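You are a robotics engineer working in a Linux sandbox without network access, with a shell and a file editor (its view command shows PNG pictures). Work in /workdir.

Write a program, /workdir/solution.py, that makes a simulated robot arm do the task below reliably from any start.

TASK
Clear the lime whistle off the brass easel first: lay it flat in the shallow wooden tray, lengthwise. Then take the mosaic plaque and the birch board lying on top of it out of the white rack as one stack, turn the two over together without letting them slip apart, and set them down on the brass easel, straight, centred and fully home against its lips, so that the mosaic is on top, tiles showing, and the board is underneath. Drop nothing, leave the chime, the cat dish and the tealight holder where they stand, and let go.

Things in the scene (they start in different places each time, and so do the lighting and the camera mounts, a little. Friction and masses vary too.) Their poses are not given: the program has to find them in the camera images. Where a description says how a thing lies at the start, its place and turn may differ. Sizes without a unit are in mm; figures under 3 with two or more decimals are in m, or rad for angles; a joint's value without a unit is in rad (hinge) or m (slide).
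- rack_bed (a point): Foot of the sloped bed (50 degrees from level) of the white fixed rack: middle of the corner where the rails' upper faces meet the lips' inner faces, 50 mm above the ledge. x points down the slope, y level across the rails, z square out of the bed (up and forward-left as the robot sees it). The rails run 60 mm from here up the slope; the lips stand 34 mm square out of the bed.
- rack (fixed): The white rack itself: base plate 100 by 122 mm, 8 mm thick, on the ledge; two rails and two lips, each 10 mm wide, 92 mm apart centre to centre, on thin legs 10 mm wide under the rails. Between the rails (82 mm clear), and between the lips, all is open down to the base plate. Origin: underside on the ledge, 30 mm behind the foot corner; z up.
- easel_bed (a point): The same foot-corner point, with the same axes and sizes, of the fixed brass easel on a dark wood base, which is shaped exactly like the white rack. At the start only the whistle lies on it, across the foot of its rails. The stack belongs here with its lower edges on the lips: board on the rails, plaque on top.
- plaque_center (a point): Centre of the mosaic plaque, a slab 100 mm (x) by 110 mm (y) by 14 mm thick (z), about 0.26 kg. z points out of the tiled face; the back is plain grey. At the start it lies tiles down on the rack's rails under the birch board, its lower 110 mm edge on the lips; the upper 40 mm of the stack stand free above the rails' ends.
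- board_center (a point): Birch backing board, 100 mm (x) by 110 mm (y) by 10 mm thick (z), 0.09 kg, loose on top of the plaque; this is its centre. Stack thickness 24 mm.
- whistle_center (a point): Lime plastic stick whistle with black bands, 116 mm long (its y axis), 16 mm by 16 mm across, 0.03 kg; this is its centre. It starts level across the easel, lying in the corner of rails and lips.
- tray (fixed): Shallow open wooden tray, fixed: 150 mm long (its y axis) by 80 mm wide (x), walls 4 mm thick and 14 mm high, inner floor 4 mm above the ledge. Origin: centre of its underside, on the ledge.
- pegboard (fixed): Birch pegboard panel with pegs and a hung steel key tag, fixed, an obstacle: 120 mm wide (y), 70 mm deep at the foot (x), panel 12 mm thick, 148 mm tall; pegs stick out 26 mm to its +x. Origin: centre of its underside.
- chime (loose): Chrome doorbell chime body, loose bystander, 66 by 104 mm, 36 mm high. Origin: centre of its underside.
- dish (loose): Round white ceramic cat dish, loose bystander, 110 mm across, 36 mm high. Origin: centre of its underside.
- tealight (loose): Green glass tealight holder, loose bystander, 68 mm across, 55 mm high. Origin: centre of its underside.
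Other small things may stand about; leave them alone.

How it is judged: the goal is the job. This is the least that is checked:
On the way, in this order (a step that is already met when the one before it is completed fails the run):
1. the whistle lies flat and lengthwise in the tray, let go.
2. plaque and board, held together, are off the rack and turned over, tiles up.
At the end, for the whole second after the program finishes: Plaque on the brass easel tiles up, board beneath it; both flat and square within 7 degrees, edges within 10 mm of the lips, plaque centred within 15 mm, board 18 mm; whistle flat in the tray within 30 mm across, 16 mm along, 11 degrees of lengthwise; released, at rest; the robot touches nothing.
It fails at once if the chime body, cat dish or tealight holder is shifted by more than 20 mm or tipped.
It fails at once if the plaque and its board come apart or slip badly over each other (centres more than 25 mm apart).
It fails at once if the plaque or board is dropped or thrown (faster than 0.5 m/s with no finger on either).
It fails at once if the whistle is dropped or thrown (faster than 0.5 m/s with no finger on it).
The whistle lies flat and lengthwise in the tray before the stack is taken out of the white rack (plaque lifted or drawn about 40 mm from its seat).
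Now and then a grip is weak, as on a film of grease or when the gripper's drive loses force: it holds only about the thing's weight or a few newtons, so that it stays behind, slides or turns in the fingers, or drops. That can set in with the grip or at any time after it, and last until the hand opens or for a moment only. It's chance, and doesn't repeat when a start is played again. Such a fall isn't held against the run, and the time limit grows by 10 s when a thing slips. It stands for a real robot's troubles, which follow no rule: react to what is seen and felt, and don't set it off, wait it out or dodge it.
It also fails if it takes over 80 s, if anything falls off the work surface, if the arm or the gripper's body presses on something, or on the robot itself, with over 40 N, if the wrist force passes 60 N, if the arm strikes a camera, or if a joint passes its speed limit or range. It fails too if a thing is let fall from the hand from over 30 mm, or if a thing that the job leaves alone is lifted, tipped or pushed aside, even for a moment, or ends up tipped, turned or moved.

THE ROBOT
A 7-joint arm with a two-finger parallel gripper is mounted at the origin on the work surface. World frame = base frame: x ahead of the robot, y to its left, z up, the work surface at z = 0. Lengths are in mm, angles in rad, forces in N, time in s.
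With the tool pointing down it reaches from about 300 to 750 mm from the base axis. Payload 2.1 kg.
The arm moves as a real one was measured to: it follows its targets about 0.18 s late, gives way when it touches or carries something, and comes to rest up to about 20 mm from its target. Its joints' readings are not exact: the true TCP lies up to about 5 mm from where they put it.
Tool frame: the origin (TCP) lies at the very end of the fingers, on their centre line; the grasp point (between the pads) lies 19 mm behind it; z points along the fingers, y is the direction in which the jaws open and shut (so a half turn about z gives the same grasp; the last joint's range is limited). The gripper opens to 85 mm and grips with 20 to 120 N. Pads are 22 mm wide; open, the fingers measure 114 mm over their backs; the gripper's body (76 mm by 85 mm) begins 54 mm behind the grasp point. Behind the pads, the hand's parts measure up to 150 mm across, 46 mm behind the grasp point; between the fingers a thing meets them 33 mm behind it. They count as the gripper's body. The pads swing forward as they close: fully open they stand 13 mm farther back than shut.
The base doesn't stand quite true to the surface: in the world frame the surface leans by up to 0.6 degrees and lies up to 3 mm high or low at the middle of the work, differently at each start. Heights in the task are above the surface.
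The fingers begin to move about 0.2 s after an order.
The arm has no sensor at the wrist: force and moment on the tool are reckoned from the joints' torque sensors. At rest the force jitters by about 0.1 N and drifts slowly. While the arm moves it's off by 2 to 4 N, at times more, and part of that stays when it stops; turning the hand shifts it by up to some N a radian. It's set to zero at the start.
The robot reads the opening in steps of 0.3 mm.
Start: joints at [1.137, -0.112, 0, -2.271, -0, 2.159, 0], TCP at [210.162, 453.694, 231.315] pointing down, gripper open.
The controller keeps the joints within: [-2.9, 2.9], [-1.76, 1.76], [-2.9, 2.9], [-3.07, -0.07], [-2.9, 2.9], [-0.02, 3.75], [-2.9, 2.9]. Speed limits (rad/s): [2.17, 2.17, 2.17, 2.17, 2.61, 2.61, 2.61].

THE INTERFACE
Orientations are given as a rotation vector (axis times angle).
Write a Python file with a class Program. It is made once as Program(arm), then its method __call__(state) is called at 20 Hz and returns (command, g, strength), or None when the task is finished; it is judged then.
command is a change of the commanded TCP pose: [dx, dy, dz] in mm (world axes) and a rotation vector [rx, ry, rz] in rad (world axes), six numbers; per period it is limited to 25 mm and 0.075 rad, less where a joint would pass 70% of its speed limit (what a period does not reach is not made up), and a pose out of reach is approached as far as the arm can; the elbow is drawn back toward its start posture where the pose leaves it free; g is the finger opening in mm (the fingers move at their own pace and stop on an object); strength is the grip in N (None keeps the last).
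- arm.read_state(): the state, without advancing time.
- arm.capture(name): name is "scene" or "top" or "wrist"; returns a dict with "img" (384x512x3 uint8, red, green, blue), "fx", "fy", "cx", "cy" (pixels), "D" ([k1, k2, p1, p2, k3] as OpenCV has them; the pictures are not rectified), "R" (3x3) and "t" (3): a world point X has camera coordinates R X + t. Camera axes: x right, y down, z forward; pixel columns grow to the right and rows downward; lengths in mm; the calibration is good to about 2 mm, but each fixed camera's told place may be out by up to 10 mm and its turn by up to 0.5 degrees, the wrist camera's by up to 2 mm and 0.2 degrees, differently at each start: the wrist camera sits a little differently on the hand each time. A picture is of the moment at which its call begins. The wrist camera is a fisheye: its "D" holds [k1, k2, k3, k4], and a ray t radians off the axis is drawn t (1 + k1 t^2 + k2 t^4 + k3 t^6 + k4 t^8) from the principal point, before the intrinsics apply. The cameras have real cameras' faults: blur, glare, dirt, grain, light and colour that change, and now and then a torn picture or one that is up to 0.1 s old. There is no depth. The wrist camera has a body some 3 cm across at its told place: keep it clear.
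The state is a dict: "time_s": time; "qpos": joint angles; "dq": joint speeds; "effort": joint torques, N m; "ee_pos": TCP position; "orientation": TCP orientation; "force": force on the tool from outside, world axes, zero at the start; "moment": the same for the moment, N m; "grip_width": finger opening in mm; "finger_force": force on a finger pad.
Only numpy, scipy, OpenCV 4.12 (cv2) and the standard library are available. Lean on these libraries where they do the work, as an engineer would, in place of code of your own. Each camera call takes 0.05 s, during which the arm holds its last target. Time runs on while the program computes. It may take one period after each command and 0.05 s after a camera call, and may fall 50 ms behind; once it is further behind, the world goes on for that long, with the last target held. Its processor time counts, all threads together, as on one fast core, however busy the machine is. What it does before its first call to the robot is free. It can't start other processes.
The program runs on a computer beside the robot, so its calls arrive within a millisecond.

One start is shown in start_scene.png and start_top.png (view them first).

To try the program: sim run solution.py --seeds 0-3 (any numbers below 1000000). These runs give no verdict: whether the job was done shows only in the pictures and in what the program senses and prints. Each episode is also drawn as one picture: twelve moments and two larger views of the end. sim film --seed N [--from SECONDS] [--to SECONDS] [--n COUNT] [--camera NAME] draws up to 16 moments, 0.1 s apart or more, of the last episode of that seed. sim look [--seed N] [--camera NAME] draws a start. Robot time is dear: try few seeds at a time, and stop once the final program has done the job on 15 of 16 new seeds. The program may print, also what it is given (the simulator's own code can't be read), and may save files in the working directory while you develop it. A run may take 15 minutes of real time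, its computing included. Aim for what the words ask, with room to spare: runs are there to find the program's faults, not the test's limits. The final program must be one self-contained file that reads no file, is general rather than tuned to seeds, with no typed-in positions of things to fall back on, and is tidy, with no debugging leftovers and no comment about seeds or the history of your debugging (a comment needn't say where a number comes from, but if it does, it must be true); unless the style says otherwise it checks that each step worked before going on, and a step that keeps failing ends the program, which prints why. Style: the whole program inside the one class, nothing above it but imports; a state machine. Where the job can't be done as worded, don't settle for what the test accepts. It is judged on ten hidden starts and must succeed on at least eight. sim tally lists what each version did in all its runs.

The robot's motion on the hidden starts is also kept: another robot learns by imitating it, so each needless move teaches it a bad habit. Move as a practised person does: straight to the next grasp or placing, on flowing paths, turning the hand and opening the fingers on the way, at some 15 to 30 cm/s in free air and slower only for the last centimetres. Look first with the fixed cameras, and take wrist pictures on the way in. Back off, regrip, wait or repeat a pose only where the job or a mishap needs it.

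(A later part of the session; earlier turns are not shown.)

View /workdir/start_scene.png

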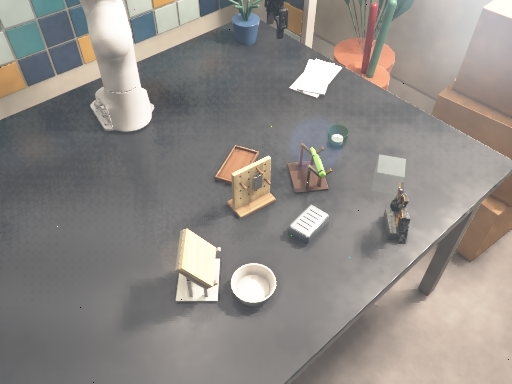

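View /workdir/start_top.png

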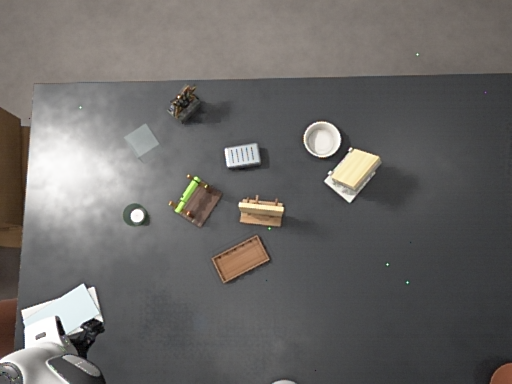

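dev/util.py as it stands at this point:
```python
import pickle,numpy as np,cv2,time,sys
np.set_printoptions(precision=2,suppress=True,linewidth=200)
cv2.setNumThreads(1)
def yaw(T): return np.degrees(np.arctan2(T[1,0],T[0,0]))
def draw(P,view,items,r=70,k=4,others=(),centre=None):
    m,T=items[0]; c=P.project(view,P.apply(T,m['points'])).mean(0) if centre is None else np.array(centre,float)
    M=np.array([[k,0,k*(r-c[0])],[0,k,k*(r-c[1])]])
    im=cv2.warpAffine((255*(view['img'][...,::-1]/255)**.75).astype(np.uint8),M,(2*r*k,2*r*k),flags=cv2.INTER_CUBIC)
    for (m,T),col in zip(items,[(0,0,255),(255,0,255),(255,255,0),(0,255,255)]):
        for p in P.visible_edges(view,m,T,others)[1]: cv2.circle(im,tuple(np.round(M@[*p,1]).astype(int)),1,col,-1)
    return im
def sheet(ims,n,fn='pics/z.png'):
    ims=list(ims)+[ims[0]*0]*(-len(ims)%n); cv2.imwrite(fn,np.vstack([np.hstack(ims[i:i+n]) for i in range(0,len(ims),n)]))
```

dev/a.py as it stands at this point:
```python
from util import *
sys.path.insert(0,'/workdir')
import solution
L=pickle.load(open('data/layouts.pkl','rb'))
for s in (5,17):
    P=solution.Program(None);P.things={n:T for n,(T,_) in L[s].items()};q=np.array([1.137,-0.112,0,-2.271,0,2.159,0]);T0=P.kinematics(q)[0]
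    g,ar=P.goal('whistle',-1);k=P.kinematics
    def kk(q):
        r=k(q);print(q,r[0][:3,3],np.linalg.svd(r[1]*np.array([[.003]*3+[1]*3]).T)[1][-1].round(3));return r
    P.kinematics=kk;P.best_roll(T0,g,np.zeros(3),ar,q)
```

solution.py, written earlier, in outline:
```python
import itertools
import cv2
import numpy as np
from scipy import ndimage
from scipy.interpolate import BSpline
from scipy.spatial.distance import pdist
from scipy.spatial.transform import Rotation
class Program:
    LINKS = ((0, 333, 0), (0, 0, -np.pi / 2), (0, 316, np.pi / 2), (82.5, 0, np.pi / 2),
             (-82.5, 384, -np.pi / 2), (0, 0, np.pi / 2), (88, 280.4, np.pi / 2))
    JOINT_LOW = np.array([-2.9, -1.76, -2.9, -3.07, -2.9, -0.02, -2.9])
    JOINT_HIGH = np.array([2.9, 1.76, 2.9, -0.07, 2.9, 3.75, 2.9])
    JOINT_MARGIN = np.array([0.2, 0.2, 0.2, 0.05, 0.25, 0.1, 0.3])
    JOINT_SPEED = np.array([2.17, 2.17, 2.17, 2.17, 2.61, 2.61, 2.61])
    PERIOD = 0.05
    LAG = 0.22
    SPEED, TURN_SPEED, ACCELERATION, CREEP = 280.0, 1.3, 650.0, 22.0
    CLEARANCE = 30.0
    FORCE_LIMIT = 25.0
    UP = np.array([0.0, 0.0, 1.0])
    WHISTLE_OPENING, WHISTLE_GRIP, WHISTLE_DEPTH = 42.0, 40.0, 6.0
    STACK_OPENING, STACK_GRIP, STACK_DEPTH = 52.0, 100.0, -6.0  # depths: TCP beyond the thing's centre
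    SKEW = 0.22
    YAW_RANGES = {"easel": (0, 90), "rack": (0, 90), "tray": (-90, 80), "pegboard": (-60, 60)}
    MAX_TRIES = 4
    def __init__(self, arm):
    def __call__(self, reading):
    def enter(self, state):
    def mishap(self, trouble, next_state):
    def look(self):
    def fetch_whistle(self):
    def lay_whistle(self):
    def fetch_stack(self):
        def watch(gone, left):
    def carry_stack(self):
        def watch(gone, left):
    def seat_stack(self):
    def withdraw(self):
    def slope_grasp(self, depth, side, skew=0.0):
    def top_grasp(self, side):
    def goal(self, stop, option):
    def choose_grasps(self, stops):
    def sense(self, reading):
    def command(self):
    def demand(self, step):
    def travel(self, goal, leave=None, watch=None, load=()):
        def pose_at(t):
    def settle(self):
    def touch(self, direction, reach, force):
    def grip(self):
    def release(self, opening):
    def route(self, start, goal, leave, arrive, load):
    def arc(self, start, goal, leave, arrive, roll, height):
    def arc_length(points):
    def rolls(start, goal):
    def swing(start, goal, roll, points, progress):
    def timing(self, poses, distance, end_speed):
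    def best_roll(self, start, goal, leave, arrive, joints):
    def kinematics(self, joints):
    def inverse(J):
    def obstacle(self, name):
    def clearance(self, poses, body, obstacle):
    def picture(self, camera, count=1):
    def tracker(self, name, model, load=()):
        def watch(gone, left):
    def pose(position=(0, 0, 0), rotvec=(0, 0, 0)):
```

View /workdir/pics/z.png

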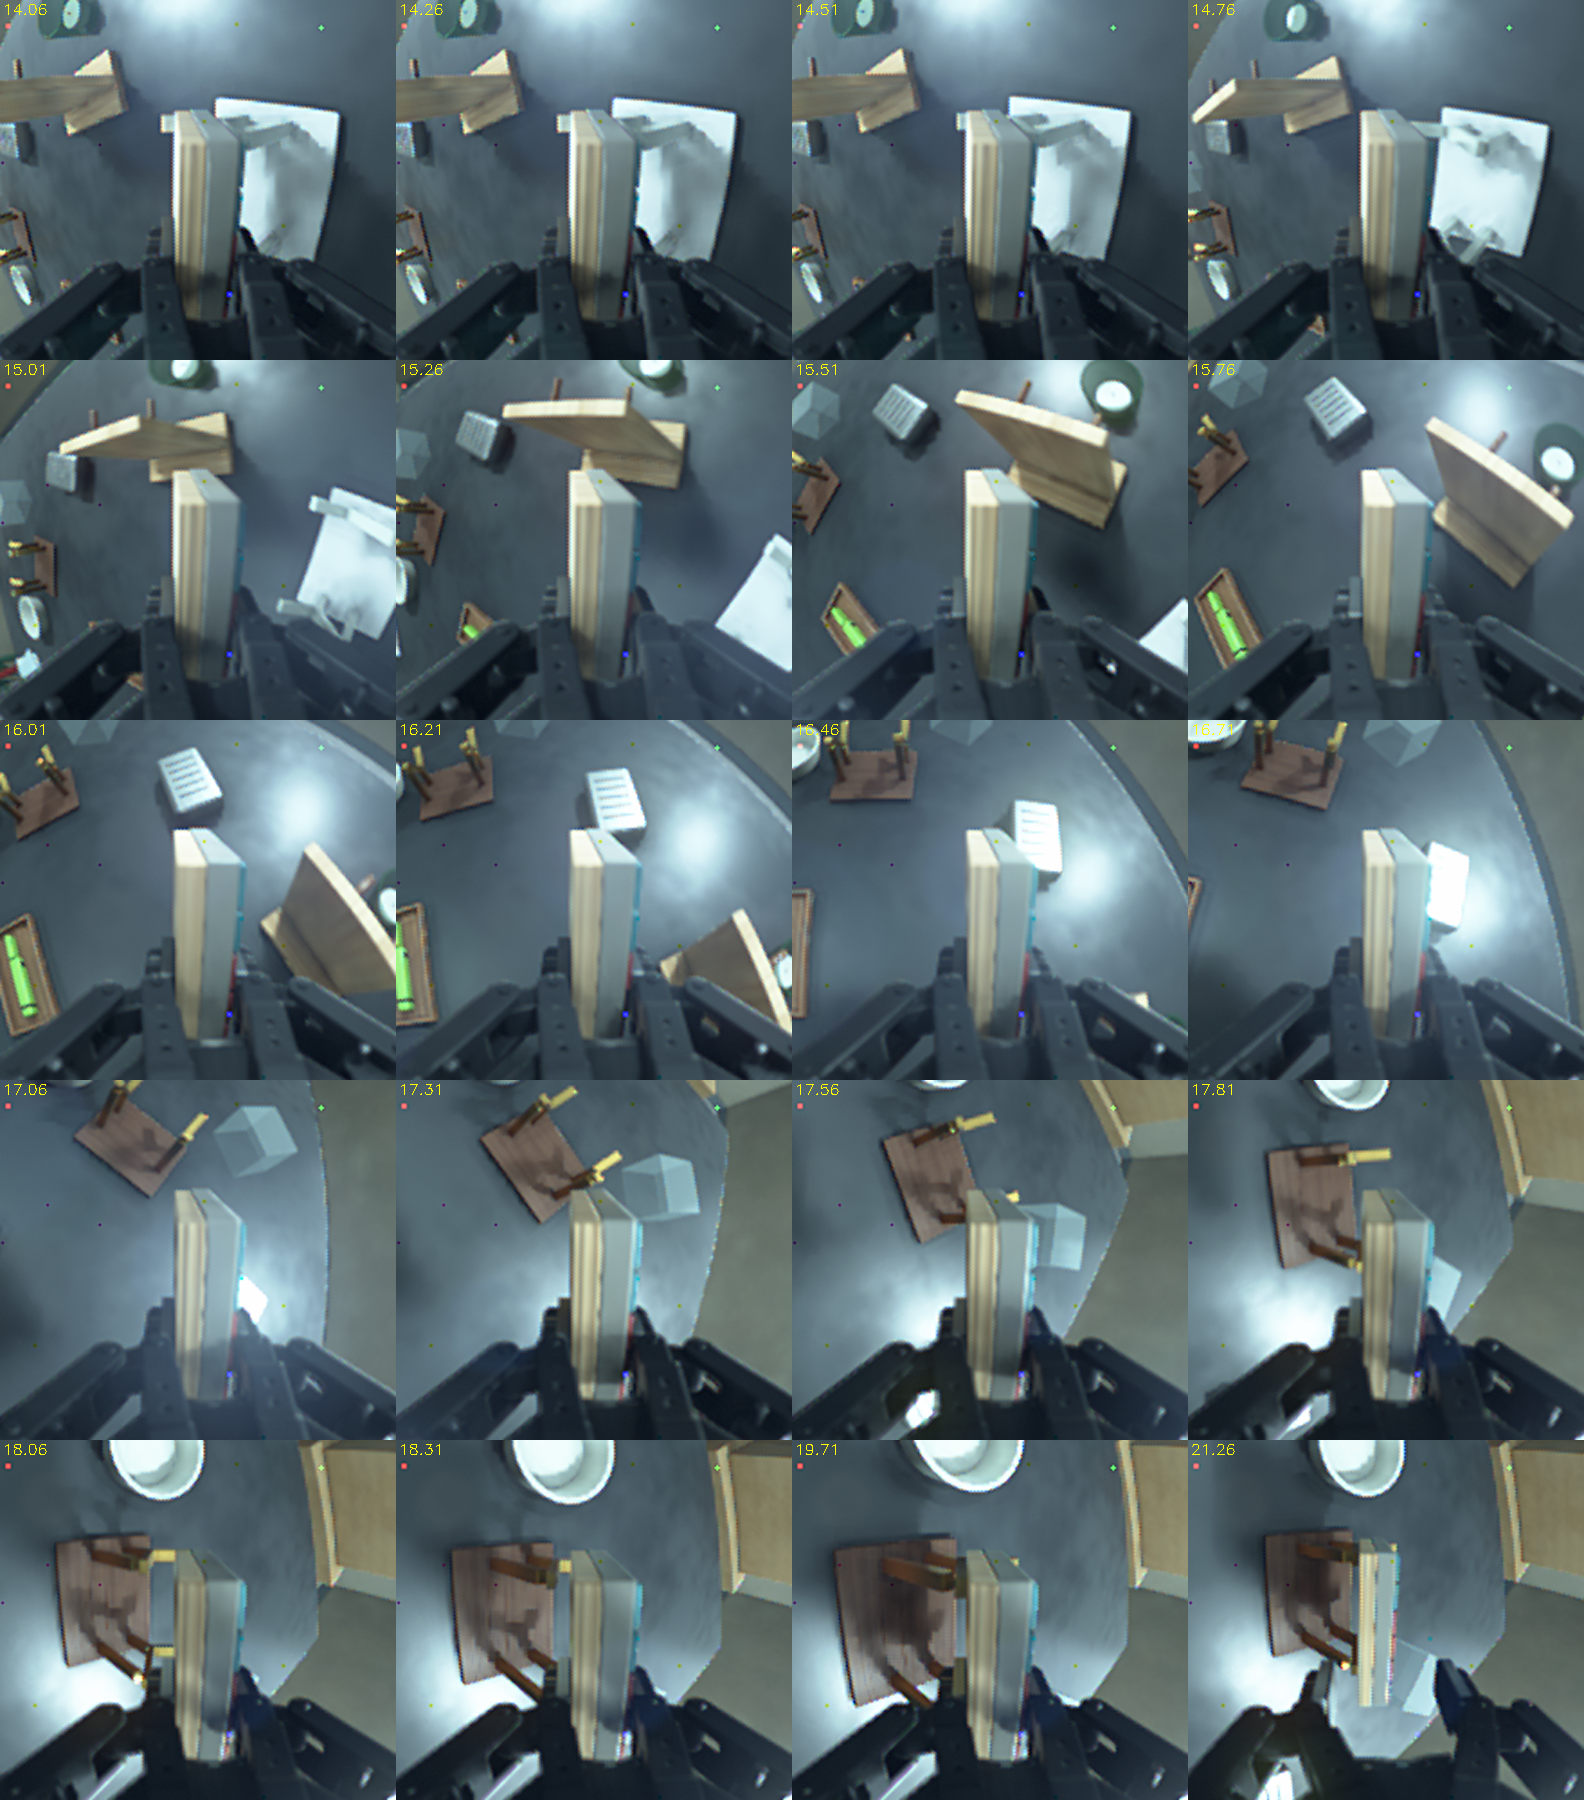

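```bash
cd /workdir; cat > dev/fr.py <<'E'
from util import *
sys.path.insert(0,'/workdir')
import solution
P=solution.Program(None)
D=[]
for s in sys.argv[1:]:
    L=pickle.load(open('data/r%s.pkl'%s,'rb'))['log'];t=np.array([l['st']['time_s'] for l in L])
    ts=np.r_[t[1:]-.05,t[-1]]
    S=[l['sent'] if 'sent' in l else P.nudged(l['ref'],l['bias']) for l in L];D.append((L,t,ts,S))
for lag in (.15,.2,.25):
 for v0 in (.01,.03,.08):
  A=[];Y=[]
  for k,(L,t,ts,S) in enumerate(D):
    for i in range(12,len(L)):
        st=L[i]['st'];j=np.searchsorted(ts,t[i]-lag+1e-3)-1
        if L[i]['state']=='seat_stack':continue
        T=P.pose(st['ee_pos'],st['orientation']);J=P.kinematics(st['qpos'])[1]*np.array([[1]*3+[150]*3]).T
        e=P.difference(T,S[j])*([1]*3+[150]*3)
        dq=P.inverse(P.kinematics(st['qpos'])[1])@P.difference(S[min(j+2,len(S)-1)],S[j-2])/(ts[min(j+2,len(S)-1)]-ts[j-2])
        o=np.zeros((6,7*len(D)));o[:,7*k:7*k+7]=J
        A.append(np.hstack([-J*np.tanh(dq/v0),-J*dq,o]));Y.append(e)
  A=np.vstack(A);Y=np.concatenate(Y);x=np.linalg.lstsq(A,Y,rcond=None)[0];x0=np.linalg.lstsq(A[:,14:],Y,rcond=None)[0]
  print(lag,v0,'rms %.2f -> %.2f'%((Y-A[:,14:]@x0).std(),(Y-A@x).std()),(x[:7]*1e3).round(1),(x[7:14]*1e3).round(0))
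E
python3 dev/fr.py 7
cat > dev/a.py <<'E'
from util import *
sys.path.insert(0,'/workdir')
import solution
P=solution.Program(None)
d=pickle.load(open('data/r7.pkl','rb'));ims=[]
for p in d['pics']:
    if p['state'] in('carry_stack','seat_stack'):
        v=P.prepare(p['view']);T=p['tool']@p['held'];oth=P.placed(p['tool'],P.hand(p['width']));t=time.time()
        r=P.fit(v,P.models['stack'],T,(0,1,2,5),(14,10,2,.25),oth)
        D=np.linalg.inv(T)@r[0];print(p['time'],D[:3,3],round(yaw(D),1),round(r[1],2),np.sqrt(np.diag(np.linalg.inv(r[2]))),round(time.time()-t,3))
        ims.append(draw(P,v,[(P.models['stack'],r[0])],others=oth,r=66,k=3,centre=(285,215)))
p=[p for p in d['pics'] if p['cam']=='wrist'][-1];v=P.prepare(p['view']);oth=P.placed(p['tool'],P.hand(p['width']))
E=p['things']['easel'];S=E@P.stack_seat@P.pose(rotvec=(np.pi,0,0))
E=P.fit(v,P.models['stand'],E,(0,1,2,5),(9,9,5,.05),oth+P.placed(S,P.models['stack']['boxes']))[0];S=E@P.stack_seat@P.pose(rotvec=(np.pi,0,0))
r=P.fit(v,P.models['stack'],S,(0,1,2,5),(14,20,4,.25),oth+P.placed(E,P.models['stand']['boxes']));D=np.linalg.inv(S)@r[0];print(E[:3,3],D[:3,3],round(yaw(D),1),round(r[1],2),np.sqrt(np.diag(np.linalg.inv(r[2]))))
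sheet(ims[::3]+[draw(P,v,[(P.models['stack'],r[0]),(P.models['stand'],E)],others=oth,r=66,k=3)],4)
E
python3 dev/a.py
```

View /workdir/pics/z.png

```text
0.15 0.01 rms 8.60 -> 3.51 [-0.4  1.1  2.8  4.2 17.3  7.6 11.8] [ 86. 131.  68. 131.  82. 103.  95.]
0.15 0.03 rms 8.60 -> 3.50 [-0.7  1.2  4.4  4.9 21.2  9.1 14.4] [ 86. 132.  62. 130.  77. 100.  93.]
0.15 0.08 rms 8.60 -> 3.50 [-0.2  0.7  7.2  5.8 31.6 11.8 19.3] [ 85. 133.  53. 127.  63.  94.  89.]
0.2 0.01 rms 5.65 -> 3.31 [-0.3  1.3  3.   3.7 15.8  9.  11.2] [34. 82. 22. 84. 33. 54. 47.]
0.2 0.03 rms 5.65 -> 3.29 [-0.5  1.5  4.8  4.4 18.9 11.  13.4] [33. 81. 17. 82. 29. 49. 45.]
0.2 0.08 rms 5.65 -> 3.28 [ 0.   1.3  8.3  5.6 28.1 14.2 18.1] [31. 82.  5. 79. 16. 42. 40.]
0.25 0.01 rms 4.14 -> 3.29 [-0.5  1.5  3.4  3.2 14.8  9.7 11.1] [-11.  34. -25.  39. -15.   6.  -2.]
0.25 0.03 rms 4.14 -> 3.26 [-0.8  2.   5.2  4.1 17.6 11.5 13.2] [-12.  32. -31.  36. -19.   2.  -4.]
0.25 0.08 rms 4.14 -> 3.24 [-0.4  2.3  9.3  5.7 25.8 15.  17.7] [-15.  32. -45.  32. -30.  -6.  -9.]
14.0583 [ 3.82 -1.94  0.87] 0.5 0.61 [4.3  1.31 0.6  0.03] 0.014
14.2583 [ 4.38 -1.88  0.83] 0.4 0.61 [4.32 1.31 0.6  0.03] 0.013
14.5083 [ 3.97 -1.92  0.95] 0.4 0.63 [4.29 1.29 0.6  0.03] 0.013
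14.7583 [-3.52 -3.17  1.59] 1.2 0.66 [3.86 1.19 0.56 0.02] 0.012
15.0083 [10.06 -1.3   0.86] 0.1 0.65 [4.37 1.21 0.6  0.02] 0.014
15.2583 [ 9.85 -1.21  0.9 ] 0.2 0.67 [4.35 1.22 0.6  0.02] 0.013
15.5083 [ 8.84 -1.38  0.97] -0.0 0.68 [4.38 1.19 0.6  0.02] 0.012
15.7583 [ 8.78 -1.53  0.96] -0.2 0.67 [4.44 1.2  0.6  0.02] 0.019
16.0083 [ 2.04 -2.31  1.07] 0.0 0.66 [4.33 1.15 0.59 0.02] 0.016
16.2083 [ 1.   -2.11  1.02] 0.4 0.66 [4.1  1.19 0.58 0.02] 0.013
16.4583 [ 4.04 -1.49  0.6 ] 0.0 0.63 [4.33 1.2  0.6  0.02] 0.013
16.7083 [ 6.86 -1.41  0.37] -0.1 0.64 [4.41 1.21 0.61 0.02] 0.012
17.0583 [ 4.74 -2.    0.51] 0.2 0.61 [4.4  1.24 0.61 0.03] 0.013
17.3083 [ 2.38 -2.43  0.66] 0.6 0.64 [4.27 1.19 0.6  0.02] 0.012
17.5583 [ 4.78 -1.28  0.47] 0.9 0.59 [4.51 1.36 0.62 0.03] 0.013
17.8083 [ 2.42 -2.33  0.71] 0.5 0.6 [4.23 1.19 0.61 0.02] 0.013
18.0583 [ 3.58 -2.22  0.69] 0.7 0.56 [4.43 1.4  0.62 0.03] 0.012
18.3083 [ 2.93 -2.12  0.8 ] 0.7 0.58 [4.39 1.26 0.61 0.02] 0.013
19.7083 [ 3.56 -1.78  0.56] 0.9 0.6 [4.42 1.39 0.61 0.03] 0.012
[583.42 333.51   6.89] [ 5.72 -0.24  2.63] -0.1 0.64 [8.55 2.01 0.74 0.04]
```

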